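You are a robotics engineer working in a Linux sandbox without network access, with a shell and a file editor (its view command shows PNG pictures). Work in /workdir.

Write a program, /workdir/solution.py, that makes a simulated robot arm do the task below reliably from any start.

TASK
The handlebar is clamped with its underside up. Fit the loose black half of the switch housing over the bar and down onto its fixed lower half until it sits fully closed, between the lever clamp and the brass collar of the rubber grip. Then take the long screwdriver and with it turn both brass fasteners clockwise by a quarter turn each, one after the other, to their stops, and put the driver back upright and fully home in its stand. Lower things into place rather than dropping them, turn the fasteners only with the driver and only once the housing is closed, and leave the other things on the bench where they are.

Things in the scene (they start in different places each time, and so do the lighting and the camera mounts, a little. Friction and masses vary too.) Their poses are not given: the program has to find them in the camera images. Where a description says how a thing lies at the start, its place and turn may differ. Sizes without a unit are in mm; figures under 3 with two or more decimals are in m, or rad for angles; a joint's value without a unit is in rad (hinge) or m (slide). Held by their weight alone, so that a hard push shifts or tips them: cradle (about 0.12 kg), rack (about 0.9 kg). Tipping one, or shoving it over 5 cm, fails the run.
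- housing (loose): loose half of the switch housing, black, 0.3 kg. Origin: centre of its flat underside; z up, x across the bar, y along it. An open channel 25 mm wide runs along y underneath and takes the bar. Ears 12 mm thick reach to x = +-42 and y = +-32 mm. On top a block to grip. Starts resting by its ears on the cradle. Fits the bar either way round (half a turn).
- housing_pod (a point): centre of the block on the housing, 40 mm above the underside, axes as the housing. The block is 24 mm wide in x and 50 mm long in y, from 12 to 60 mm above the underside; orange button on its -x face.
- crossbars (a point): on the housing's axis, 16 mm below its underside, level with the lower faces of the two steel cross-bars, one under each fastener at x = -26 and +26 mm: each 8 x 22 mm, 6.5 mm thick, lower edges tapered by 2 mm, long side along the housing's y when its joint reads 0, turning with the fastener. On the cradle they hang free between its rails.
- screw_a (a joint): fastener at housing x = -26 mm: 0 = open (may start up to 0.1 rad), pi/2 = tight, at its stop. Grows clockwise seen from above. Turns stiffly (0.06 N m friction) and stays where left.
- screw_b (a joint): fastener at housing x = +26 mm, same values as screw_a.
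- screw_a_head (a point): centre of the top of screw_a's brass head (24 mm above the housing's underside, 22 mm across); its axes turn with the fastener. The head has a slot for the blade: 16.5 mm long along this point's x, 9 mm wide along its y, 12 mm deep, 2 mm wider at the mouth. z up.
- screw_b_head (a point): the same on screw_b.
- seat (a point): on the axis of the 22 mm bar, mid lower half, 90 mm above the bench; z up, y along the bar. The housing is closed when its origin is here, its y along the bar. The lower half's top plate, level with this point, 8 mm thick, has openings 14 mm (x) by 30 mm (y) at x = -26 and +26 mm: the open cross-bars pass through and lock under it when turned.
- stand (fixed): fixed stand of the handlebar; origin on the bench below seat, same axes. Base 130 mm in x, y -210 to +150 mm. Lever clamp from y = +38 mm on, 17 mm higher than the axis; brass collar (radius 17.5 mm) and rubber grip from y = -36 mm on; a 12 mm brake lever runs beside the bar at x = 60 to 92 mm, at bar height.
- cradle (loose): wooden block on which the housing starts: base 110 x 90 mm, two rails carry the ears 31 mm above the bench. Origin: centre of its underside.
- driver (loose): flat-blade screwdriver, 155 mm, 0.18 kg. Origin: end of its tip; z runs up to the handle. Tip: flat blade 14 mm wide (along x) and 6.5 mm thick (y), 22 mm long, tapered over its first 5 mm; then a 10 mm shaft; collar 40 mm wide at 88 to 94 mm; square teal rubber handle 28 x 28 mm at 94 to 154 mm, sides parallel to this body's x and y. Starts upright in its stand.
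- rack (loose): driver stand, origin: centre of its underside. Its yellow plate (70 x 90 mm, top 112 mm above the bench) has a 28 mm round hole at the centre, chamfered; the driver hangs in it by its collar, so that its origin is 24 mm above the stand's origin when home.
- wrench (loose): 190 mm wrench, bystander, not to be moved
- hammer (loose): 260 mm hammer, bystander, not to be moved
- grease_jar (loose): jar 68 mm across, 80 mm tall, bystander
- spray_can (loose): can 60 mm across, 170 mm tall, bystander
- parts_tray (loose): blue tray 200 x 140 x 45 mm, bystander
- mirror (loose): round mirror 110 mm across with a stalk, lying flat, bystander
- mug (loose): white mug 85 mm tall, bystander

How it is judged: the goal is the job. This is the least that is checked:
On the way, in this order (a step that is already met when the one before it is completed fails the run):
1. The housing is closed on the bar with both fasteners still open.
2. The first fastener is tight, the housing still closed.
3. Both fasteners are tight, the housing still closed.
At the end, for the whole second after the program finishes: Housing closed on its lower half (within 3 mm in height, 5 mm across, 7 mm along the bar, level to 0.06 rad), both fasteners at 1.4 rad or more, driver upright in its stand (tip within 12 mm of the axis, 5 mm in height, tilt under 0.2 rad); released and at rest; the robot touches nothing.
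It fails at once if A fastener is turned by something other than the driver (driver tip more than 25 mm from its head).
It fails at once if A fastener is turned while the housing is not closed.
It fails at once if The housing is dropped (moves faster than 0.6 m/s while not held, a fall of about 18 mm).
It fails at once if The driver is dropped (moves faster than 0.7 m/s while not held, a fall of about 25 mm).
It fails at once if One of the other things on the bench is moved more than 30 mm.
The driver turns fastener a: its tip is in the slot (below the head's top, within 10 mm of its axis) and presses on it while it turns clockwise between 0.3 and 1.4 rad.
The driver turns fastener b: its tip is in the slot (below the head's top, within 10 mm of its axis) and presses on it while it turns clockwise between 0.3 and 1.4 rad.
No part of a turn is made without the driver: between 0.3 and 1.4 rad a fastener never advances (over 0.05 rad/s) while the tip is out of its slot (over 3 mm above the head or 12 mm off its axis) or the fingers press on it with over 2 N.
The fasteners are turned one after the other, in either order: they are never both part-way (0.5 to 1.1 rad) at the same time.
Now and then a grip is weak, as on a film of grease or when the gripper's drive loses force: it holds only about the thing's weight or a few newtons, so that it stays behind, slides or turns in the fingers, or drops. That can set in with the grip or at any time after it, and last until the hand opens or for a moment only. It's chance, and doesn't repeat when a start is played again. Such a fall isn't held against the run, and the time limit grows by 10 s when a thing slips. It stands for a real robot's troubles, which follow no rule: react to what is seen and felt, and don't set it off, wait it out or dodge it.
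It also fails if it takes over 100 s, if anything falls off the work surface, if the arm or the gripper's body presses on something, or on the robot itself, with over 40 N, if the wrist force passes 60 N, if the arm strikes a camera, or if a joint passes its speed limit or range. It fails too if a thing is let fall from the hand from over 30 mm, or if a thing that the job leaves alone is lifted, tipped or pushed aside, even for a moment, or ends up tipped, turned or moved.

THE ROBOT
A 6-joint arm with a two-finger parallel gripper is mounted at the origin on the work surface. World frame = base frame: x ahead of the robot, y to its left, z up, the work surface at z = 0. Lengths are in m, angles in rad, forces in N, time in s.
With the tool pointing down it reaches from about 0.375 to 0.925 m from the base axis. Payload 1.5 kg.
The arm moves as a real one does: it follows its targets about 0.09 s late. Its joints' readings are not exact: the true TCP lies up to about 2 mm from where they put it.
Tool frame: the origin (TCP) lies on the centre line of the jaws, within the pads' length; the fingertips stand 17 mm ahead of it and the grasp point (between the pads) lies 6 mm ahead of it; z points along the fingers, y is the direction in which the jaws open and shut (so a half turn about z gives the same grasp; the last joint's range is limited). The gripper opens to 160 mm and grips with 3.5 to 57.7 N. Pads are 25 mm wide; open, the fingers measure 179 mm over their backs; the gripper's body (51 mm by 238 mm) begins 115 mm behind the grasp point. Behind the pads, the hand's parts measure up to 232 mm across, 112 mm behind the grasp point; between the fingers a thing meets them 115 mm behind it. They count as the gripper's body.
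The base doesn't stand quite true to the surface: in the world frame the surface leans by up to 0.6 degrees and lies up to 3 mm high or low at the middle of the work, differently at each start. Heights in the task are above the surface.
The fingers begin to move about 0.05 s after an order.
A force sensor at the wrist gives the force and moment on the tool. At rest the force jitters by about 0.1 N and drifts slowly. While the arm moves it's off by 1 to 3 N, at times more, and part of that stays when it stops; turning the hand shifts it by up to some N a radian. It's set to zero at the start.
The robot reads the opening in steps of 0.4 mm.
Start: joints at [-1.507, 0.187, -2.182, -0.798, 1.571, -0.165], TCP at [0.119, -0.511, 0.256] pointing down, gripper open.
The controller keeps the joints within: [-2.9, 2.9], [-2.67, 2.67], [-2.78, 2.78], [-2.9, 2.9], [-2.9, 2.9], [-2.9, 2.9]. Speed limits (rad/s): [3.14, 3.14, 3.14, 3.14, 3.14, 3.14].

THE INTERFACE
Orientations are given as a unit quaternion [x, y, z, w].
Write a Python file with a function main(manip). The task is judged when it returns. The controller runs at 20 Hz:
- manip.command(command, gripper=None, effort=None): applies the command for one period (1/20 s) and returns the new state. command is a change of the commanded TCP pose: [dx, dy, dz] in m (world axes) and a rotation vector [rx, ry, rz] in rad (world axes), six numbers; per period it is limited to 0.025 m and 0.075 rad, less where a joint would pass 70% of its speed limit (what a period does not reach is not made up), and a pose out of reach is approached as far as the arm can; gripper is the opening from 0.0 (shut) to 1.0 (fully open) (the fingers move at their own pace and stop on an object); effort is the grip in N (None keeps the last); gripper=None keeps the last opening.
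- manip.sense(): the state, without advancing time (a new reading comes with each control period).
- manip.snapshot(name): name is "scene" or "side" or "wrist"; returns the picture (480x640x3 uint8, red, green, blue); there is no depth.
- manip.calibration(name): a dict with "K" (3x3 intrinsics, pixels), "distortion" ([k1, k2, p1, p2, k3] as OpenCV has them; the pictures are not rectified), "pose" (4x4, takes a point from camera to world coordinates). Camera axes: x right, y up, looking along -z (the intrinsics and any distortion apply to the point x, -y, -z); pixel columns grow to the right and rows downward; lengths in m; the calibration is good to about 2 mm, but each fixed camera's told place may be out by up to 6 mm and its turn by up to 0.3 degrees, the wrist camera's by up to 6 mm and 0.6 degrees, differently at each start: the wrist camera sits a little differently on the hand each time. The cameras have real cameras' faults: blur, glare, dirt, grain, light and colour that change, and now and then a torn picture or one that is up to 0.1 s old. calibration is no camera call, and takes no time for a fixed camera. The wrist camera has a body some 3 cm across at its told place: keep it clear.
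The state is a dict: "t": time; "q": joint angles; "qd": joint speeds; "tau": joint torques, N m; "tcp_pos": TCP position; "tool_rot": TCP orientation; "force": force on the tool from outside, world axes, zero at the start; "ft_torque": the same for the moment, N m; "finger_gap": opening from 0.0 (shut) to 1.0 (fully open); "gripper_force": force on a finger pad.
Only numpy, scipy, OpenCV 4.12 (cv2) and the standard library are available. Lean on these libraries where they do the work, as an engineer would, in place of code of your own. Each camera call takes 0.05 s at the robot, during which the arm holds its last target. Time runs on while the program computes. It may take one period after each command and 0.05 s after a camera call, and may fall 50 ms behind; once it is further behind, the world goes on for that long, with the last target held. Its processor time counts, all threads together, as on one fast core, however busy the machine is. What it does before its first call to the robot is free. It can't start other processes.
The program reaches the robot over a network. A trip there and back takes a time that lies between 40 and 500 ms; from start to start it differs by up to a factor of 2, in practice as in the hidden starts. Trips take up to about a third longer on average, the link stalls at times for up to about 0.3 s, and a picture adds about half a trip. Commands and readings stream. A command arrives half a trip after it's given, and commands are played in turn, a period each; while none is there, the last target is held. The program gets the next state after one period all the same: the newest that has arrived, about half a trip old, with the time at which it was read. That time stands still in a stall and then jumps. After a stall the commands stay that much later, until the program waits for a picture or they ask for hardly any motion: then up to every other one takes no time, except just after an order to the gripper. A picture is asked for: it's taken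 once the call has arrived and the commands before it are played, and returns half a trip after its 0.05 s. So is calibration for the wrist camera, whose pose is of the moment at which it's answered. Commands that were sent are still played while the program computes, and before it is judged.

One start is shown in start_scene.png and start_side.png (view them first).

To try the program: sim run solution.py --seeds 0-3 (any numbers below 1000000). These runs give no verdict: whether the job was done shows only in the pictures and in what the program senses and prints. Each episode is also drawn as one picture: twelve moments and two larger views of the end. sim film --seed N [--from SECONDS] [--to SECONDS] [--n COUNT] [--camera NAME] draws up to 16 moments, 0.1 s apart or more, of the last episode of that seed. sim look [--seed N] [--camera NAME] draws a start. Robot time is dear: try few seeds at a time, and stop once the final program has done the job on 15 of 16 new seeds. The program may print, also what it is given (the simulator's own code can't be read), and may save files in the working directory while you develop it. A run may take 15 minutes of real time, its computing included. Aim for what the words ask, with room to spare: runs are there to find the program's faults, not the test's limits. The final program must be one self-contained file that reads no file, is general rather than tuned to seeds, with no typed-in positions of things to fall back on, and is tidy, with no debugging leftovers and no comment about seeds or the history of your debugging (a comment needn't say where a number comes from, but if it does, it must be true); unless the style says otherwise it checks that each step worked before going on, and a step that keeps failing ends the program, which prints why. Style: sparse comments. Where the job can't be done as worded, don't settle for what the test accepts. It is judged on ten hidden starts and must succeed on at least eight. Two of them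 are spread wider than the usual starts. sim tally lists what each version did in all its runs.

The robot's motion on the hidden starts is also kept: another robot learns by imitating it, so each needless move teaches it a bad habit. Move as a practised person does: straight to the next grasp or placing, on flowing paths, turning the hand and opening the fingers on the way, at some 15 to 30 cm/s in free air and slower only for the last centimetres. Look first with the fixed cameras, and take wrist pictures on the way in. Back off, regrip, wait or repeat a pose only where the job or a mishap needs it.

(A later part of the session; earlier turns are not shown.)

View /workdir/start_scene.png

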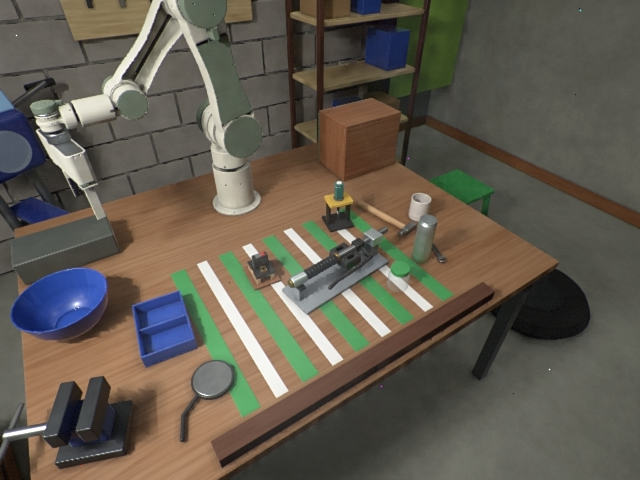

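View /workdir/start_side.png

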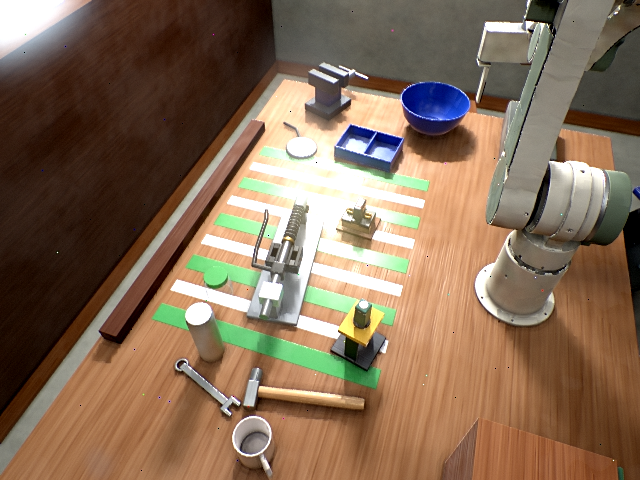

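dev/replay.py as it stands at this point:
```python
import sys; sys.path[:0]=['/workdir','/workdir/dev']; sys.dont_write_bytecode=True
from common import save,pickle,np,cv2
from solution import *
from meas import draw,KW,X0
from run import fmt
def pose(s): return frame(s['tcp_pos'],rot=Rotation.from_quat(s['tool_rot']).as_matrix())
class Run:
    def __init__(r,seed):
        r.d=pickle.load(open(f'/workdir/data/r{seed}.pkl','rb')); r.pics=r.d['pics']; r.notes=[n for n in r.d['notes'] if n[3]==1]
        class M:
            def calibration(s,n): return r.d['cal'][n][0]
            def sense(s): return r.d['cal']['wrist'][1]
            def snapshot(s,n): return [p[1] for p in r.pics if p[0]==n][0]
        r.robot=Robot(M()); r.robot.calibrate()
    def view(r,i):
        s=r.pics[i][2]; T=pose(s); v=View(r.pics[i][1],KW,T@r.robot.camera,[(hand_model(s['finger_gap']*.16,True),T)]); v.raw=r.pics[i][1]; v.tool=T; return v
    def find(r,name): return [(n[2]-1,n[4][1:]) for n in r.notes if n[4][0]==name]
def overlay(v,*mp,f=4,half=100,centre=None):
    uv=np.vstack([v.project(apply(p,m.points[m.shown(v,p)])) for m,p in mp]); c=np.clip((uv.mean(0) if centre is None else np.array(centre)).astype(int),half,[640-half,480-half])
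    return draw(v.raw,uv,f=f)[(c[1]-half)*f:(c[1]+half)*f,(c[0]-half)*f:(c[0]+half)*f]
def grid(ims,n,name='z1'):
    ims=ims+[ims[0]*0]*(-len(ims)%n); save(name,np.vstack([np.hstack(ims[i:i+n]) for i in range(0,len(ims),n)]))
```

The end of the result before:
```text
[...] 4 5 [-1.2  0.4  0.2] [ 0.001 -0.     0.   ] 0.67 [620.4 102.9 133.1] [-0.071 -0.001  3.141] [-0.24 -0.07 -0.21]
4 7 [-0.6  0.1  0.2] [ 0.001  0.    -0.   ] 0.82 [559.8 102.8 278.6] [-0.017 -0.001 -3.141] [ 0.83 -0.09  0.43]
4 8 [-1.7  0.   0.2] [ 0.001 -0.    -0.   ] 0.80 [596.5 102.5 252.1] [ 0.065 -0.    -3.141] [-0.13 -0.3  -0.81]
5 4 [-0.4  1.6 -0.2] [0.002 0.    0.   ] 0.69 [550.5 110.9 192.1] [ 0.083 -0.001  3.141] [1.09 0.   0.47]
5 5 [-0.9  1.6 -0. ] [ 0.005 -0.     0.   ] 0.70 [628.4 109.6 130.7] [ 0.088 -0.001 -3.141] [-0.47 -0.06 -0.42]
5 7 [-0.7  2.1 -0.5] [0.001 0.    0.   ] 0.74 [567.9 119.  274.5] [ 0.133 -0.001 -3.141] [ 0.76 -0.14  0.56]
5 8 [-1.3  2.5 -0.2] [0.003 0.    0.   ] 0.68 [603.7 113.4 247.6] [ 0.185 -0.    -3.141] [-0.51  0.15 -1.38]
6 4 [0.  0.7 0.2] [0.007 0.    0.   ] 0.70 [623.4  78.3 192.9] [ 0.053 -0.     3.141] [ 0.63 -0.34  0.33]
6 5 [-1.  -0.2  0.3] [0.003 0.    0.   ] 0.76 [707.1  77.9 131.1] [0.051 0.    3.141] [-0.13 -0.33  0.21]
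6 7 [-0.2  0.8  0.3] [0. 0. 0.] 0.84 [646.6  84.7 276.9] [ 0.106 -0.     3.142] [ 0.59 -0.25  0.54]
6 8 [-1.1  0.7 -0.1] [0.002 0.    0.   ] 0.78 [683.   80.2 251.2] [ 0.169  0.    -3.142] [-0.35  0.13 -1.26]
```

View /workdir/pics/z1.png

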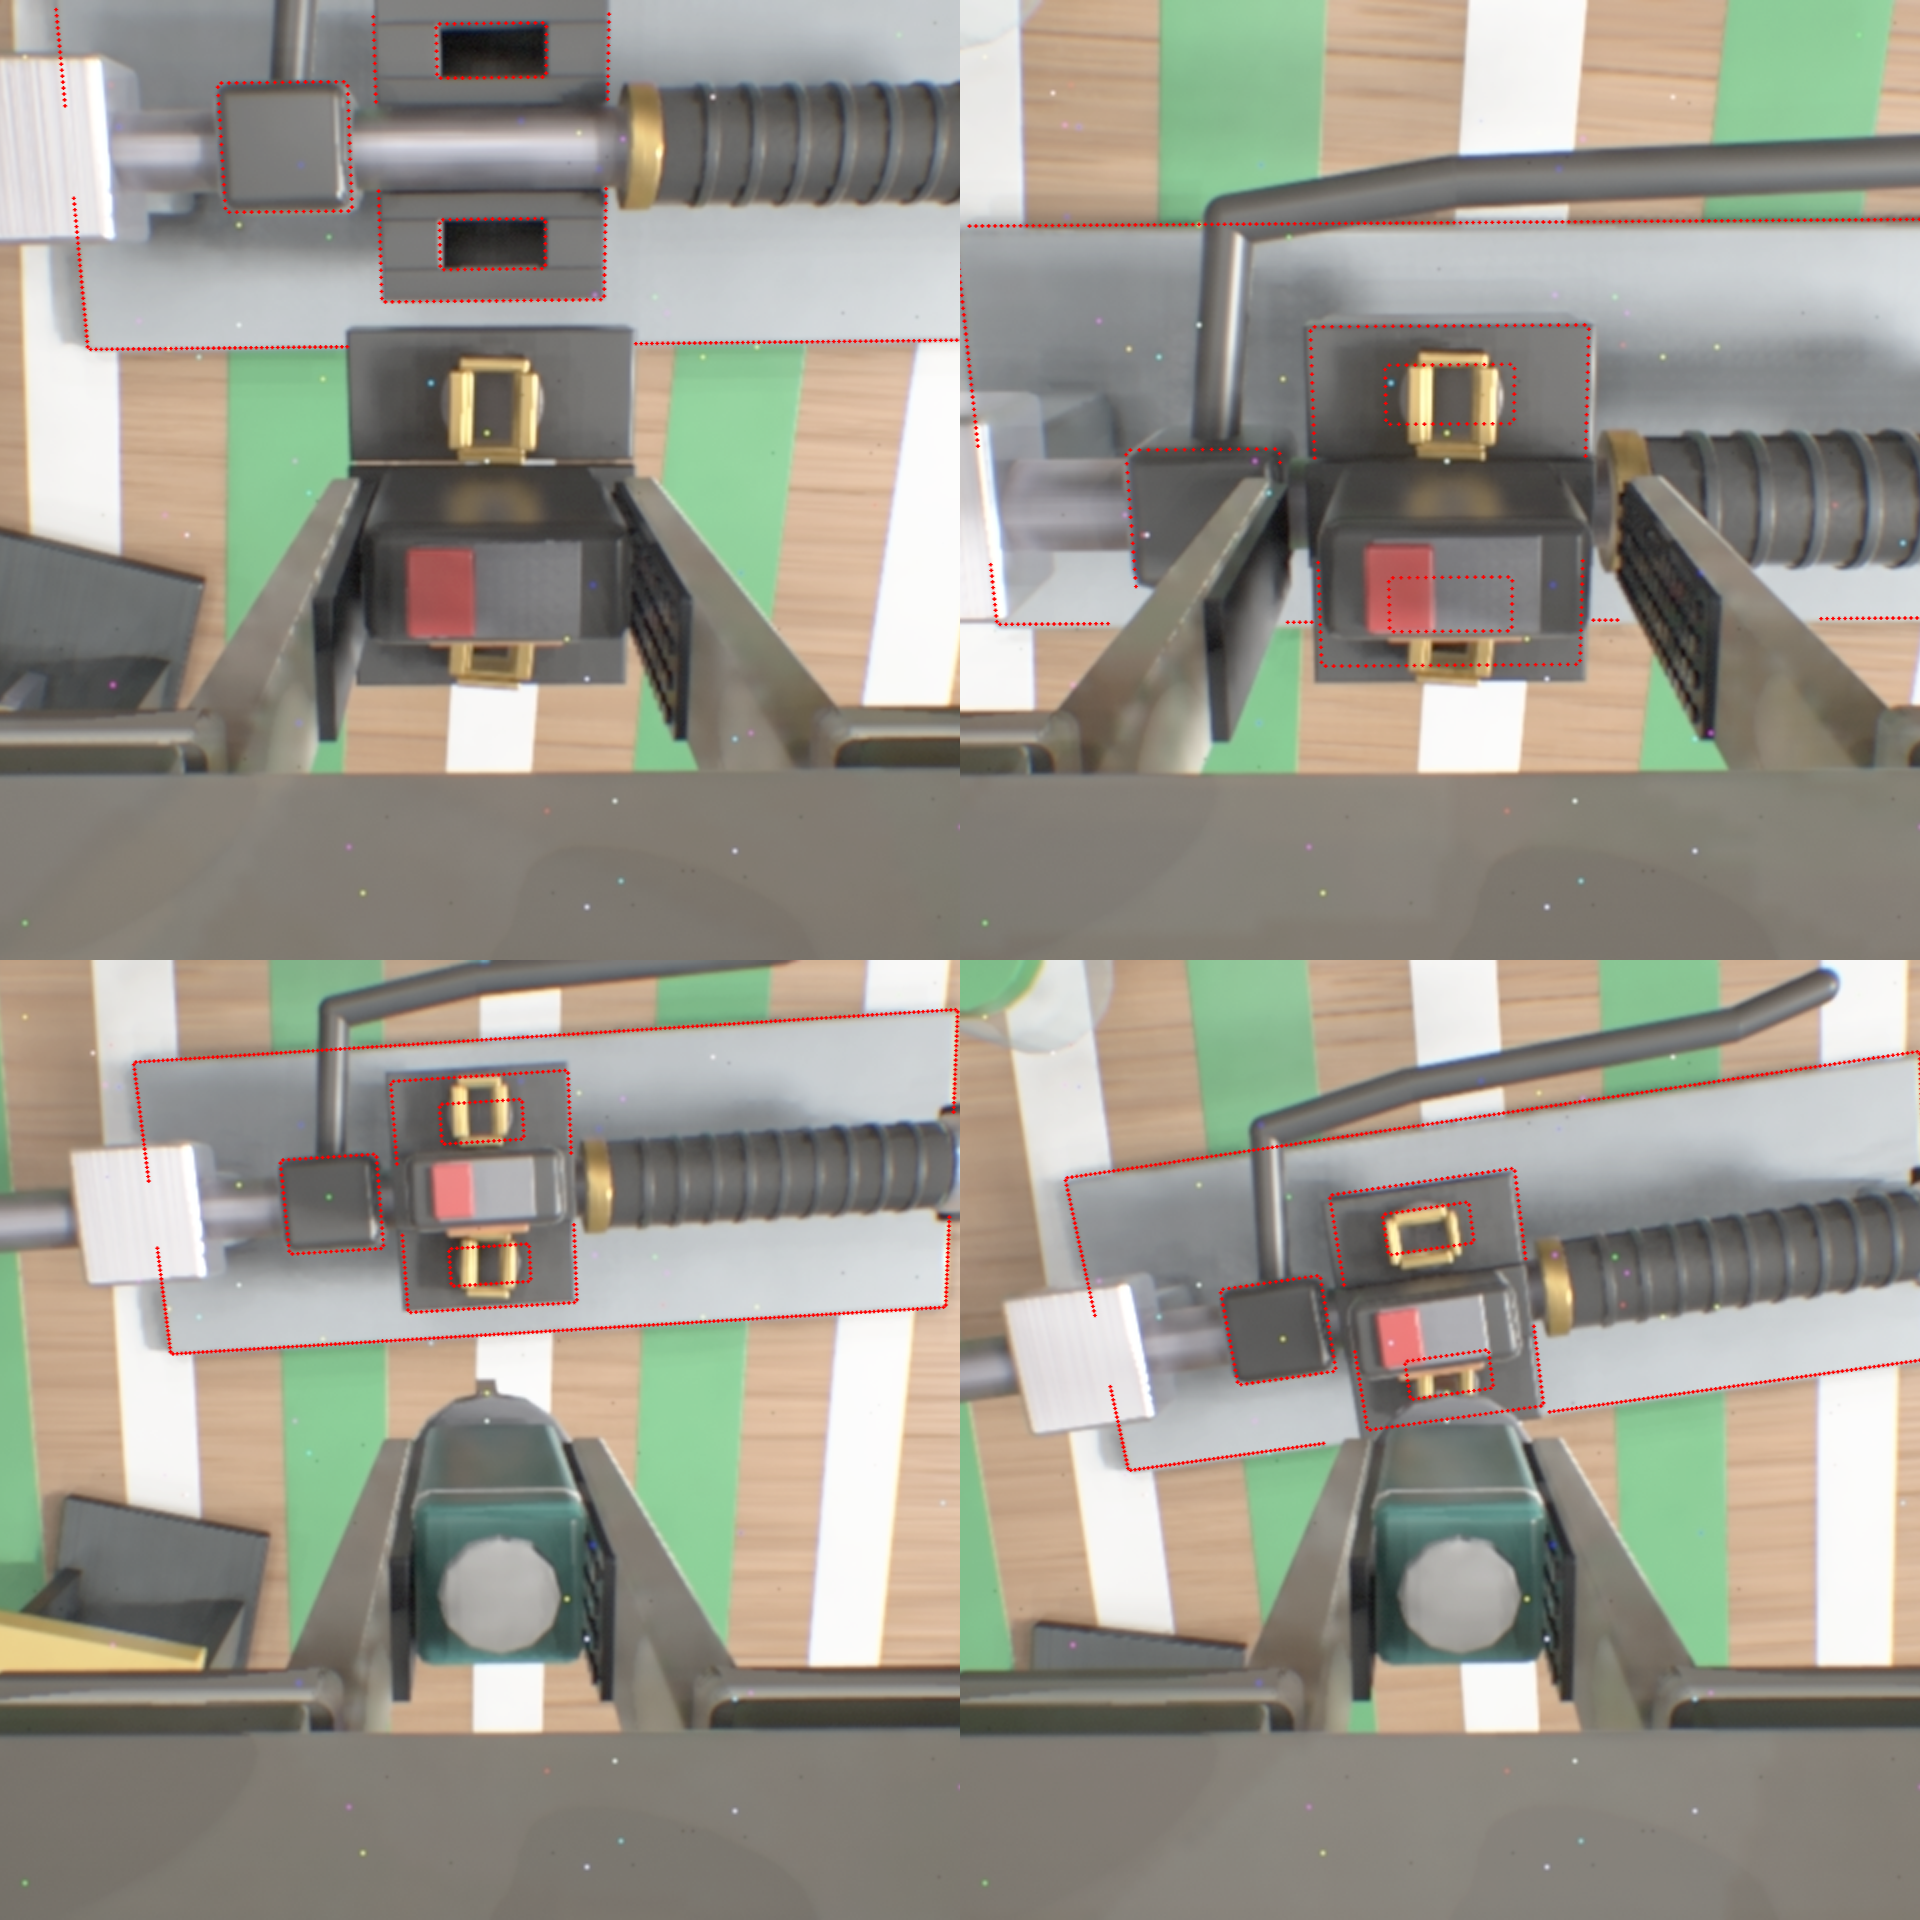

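```bash
cd /workdir/dev; cat > t6.py <<'E'
from replay import *
for s,k in ((1,4),(1,7),(3,3),(4,6),(5,8),(3,9)):
    r=Run(s); n=r.pics[k][3]; L=r.d['log'][n-9:n]; f=r.pics[k][2]
    print(s,k)
    for c,g,e,st,p in L[2:]+[(0,0,0,f,L[-1][4])]: print('  %.2f'%st['t'],((p-L[-1][4])*1e3).round(1),(st['tcp_pos']-f['tcp_pos'])*1e3,(Rotation.from_quat(st['tool_rot'])*Rotation.from_quat(f['tool_rot']).inv()).as_rotvec()*1e3)
E
python3 t6.py
cat > t7.py <<'E'
from replay import *
from scipy.optimize import least_squares
def ba(items,build,p0,name):
    p=dict(p0); keys=list(p0)
    for it in range(6):
        m=build(p); A=[];b=[]; shares=[]; tw=[]
        for v,guess,sig,piv in items:
            f,sh=v.refine(m,guess,sig,piv); shares.append(sh); tw.append(np.r_[apply(np.linalg.inv(guess)@f,piv)-piv,Rotation.from_matrix((np.linalg.inv(guess)@f)[:3,:3]).as_rotvec()]*1e3)
            seen=m.shown(v,f); pts=apply(f,m.points[seen]); uv=v.project(pts); al=v.project(pts+1e-4*m.along[seen]@f[:3,:3].T)-uv; n=al[:,::-1]*[-1,1]/np.linalg.norm(al,axis=1,keepdims=True)
            off,cl,br=v.edges_near(uv,n,3 if it<3 else 2); sh_=((v.project(pts+1e-5*f[:3,:3].T[:,None])-uv)*n).sum(2).T/1e-5
            J=np.c_[sh_,np.cross(m.points[seen]-piv,sh_),br]; G=[]
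            for k in keys:
                q=dict(p); q[k]+=1e-4; m2=build(q); G.append(((v.project(apply(f,m2.points[seen]))-uv)*n).sum(1)/1e-4 if len(m2.points)==len(m.points) else 0*off)
            w=np.sqrt(0.5*cl)/(1+(off/0.9)**2); S=np.diag(1/np.array([*sig,BLOOM]))
            Jf=np.vstack([J*w[:,None],S]); Gf=np.vstack([np.array(G).T*w[:,None],np.zeros((7,len(keys)))]); rf=np.r_[off*w,-S@np.r_[tw[-1]*1e-3,0]]
            P=np.eye(len(Jf))-Jf@np.linalg.pinv(Jf); A.append(P@Gf); b.append(P@rf)
        A=np.vstack(A+[np.eye(len(keys))/0.7]); b=np.concatenate(b+[np.array([p0[k]-p[k] for k in keys])/0.7])
        d=np.linalg.lstsq(A,b,rcond=None)[0]
        for k,x in zip(keys,d): p[k]+=x
        if it in(0,5): print(name,{k:round(float(x),2) for k,x in p.items()},'share',np.mean(shares).round(3),np.min(shares).round(2),'mean twist',np.mean(tw,0),'sd',np.std(tw,0))
    return build(p)
H=[];D=[]
for s in range(7):
    r=Run(s)
    i,(h,_)=r.find('the housing')[0]; H.append((r.view(i),frame(h[:3,3],heading(h)),[.003,.003,.003,.003,.003,.05],np.zeros(3)))
    i,(g,_)=r.find('in hand')[0]; v=r.view(i); H.append((v,v.tool@frame(g[:3,3],rot=DOWN),[.001,.0003,.003,.001,.003,.003],0.045*UP))
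    i,(d,_)=r.find('the driver')[0]; rack=r.find('rack')[0][1][0]; d=frame([*d[:2,3],rack[2,3]-0.088],heading(d)); D.append((r.view(i),d,[.002,.002,.0005,.002,.002,.05],0.12*UP))
    st=[l[3] for l in r.d['log'][r.pics[i][3]:] if l[3]['gripper_force']>10][0]; g=np.linalg.inv(pose(st))@d; g=frame([g[0,3],0,g[2,3]],rot=DOWN); print(s,g[:3,3]*1e3)
    for j,_ in r.find('in hand')[1:4]: v=r.view(j); D.append((v,v.tool@g,[.0006,.0003,.0005,.001,.004,.003],0.125*UP))
def bh(p): return Model(EARS+outline(rect(-p['lx'],p['lx'],p['ly0'],p['ry0']),p['lz'])[:2]+outline(rect(-p['lx'],p['lx'],p['ly0'],p['ry0']),p['lz'])[3:]+outline(rect(-p['rx'],p['rx'],p['ry0'],p['ry1']),p['rz']),HOUSING.solids.reshape(-1,6)*1e3)
mh=ba(H,bh,dict(lx=9.01,ly0=-15,ry0=4.2,lz=60.4,rx=8.5,ry1=16.2,rz=60.5),'housing')
def bd(p): return Model(outline(rect(-p['hw'],p['hw'],-p['hw'],p['hw']),p['hz'],p['hb'])+outline(ring(p['cr']),p['cz'])+outline(ring(p['kr']),94,p['kb']),DRIVER_SOLIDS)
md=ba(D,bd,dict(hw=13.8,hz=152,hb=94,cr=10,cz=155,kr=20,kb=88),'driver')
grid([overlay(v,(md,v.refine(md,g,s,p)[0]),f=3,half=80) for v,g,s,p in D[:16]],4)
E
python3 t7.py
```

View /workdir/pics/z1.png

```text
1 4
  8.97 [0. 0. 0.] [-9.59 11.3  -1.52] [ -0.72   0.22 -40.43]
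  9.03 [0. 0. 0.] [-5.    4.85 -0.51] [ -0.88  -0.13 -21.95]
  9.07 [0. 0. 0.] [-3.03  2.   -0.13] [ -0.78  -0.05 -13.14]
  9.12 [0. 0. 0.] [-1.84  0.32 -0.01] [-0.55  0.41 -6.48]
  9.18 [0. 0. 0.] [-1.4  -0.01 -0.13] [-0.13  1.03 -2.36]
  9.23 [0. 0. 0.] [-1.35  0.26 -0.27] [ 0.19  1.38 -0.59]
  9.28 [0. 0. 0.] [-1.22  0.24 -0.3 ] [ 0.16  1.4  -0.09]
  9.53 [0. 0. 0.] [0. 0. 0.] [0. 0. 0.]
1 7
  20.63 [0. 0. 0.] [-6.94 -8.27 -1.32] [ 1.53  1.95 10.44]
  20.68 [0. 0. 0.] [-4.16 -3.2  -1.2 ] [1.59 2.03 7.28]
  20.73 [0. 0. 0.] [-2.38 -0.44 -1.1 ] [1.41 2.02 4.83]
  20.78 [0. 0. 0.] [-1.39  0.44 -0.92] [1.06 1.78 2.73]
  20.83 [0. 0. 0.] [-0.99  0.27 -0.74] [0.52 1.55 1.1 ]
  20.88 [0. 0. 0.] [-0.83 -0.11 -0.55] [-0.13  1.3   0.15]
  20.93 [0. 0. 0.] [-0.75  0.11 -0.44] [0.19 1.08 0.19]
  21.19 [0. 0. 0.] [0. 0. 0.] [0. 0. 0.]
3 3
  4.36 [0. 0. 0.] [-2.96 -3.18  5.04] [ 0.58  5.97 -5.13]
  4.42 [0. 0. 0.] [-2.63 -1.23  0.49] [ 0.31  7.93 -1.66]
  4.47 [0. 0. 0.] [-2.02 -0.33 -1.37] [-0.01  7.2  -0.11]
  4.53 [0. 0. 0.] [-1.26 -0.02 -1.31] [-0.01  4.81  0.32]
  4.58 [0. 0. 0.] [-0.51 -0.   -0.61] [-0.03  2.06  0.22]
  4.62 [0. 0. 0.] [-0.14  0.03 -0.28] [0.09 0.86 0.16]
  4.67 [0. 0. 0.] [-0.22  0.   -0.2 ] [0.01 0.76 0.07]
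  4.90 [0. 0. 0.] [0. 0. 0.] [0. 0. 0.]
4 6
  14.11 [0. 0. 0.] [ 1.25 -0.41  2.61] [ 2.64 -4.18  5.99]
  14.16 [0. 0. 0.] [0.38 0.33 2.4 ] [ 2.35 -4.07  3.55]
  14.22 [0. 0. 0.] [0.39 0.31 2.07] [ 1.82 -3.77  1.19]
  14.27 [0. 0. 0.] [0.49 0.38 1.8 ] [ 1.75 -3.4   0.68]
  14.32 [0. 0. 0.] [0.23 0.22 1.08] [ 0.98 -1.93  0.34]
  14.38 [0. 0. 0.] [0.16 0.22 0.69] [ 0.68 -1.13  0.3 ]
  14.42 [0. 0. 0.] [0.21 0.18 0.53] [ 0.41 -0.98  0.23]
  14.62 [0. 0. 0.] [0. 0. 0.] [0. 0. 0.]
5 8
  27.12 [0. 0. 0.] [-0.11  0.03  4.8 ] [  1.42  -0.38 -71.39]
  27.16 [0. 0. 0.] [-0.25 -0.01  3.19] [  1.33   0.22 -47.24]
  27.22 [0. 0. 0.] [-0.37 -0.    1.41] [  1.28   0.76 -19.7 ]
  27.27 [0. 0. 0.] [-0.19 -0.02  0.96] [ 1.15  0.16 -7.  ]
  27.32 [0. 0. 0.] [ 0.2  -0.09  1.2 ] [ 0.87 -1.15 -2.88]
  27.37 [0. 0. 0.] [ 0.47 -0.11  1.4 ] [ 0.75 -2.04 -1.5 ]
  27.41 [0. 0. 0.] [ 0.51 -0.15  1.38] [ 0.56 -2.19 -0.89]
  27.67 [0. 0. 0.] [0. 0. 0.] [0. 0. 0.]
3 9
  34.48 [0.2 0.2 0. ] [12.31 14.77  1.48] [ 0.18  2.22 -2.83]
  34.52 [0. 0. 0.] [6.5  8.41 0.77] [ 0.14  2.57 -3.74]
  34.58 [0. 0. 0.] [2.46 3.83 0.29] [ 0.16  2.43 -4.3 ]
  34.62 [0. 0. 0.] [0.28 1.11 0.14] [ 0.05  1.75 -4.05]
  34.67 [0. 0. 0.] [-0.44 -0.15  0.35] [-0.48  0.74 -3.08]
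  34.72 [0. 0. 0.] [-0.38 -0.41  0.5 ] [-0.81  0.03 -1.94]
  34.77 [0. 0. 0.] [-0.13 -0.16  0.54] [-0.44 -0.7  -0.82]
  35.00 [0. 0. 0.] [0. 0. 0.] [0. 0. 0.]
0 [ -0.62   0.   118.15]
1 [ -0.39   0.   117.87]
2 [ -0.52   0.   117.89]
3 [ -0.2    0.   117.86]
4 [ -0.03   0.   117.77]
5 [  0.16   0.   117.73]
6 [ -0.05   0.   118.03]
housing {'lx': 9.01, 'ly0': -15.23, 'ry0': 3.91, 'lz': 60.3, 'rx': 8.5, 'ry1': 15.82, 'rz': 60.61} share 0.823 0.71 mean twist [-0.07  0.01 -0.24  0.33  0.18  0.77] sd [0.13 0.04 0.5  0.42 0.84 0.42]
housing {'lx': 9.02, 'ly0': -15.51, 'ry0': 3.61, 'lz': 59.74, 'rx': 8.5, 'ry1': 15.32, 'rz': 60.89} share 0.893 0.8 mean twist [-0.06  0.07 -0.18  0.19  0.14  0.42] sd [0.11 0.07 0.5  0.65 0.92 0.88]
driver {'hw': 13.84, 'hz': 151.23, 'hb': 94.24, 'cr': 9.96, 'cz': 154.56, 'kr': 20.02, 'kb': 87.57} share 0.619 0.42 mean twist [ 0.24 -0.13 -0.13  0.06  0.73 -0.67] sd [0.35 0.16 0.14 0.08 0.87 1.8 ]
driver {'hw': 13.82, 'hz': 150.87, 'hb': 94.89, 'cr': 9.72, 'cz': 154.99, 'kr': 19.98, 'kb': 87.67} share 0.735 0.57 mean twist [-0.   -0.22 -0.02  0.08 -0.   -0.93] sd [0.4  0.19 0.18 0.1  1.19 3.3 ]
```

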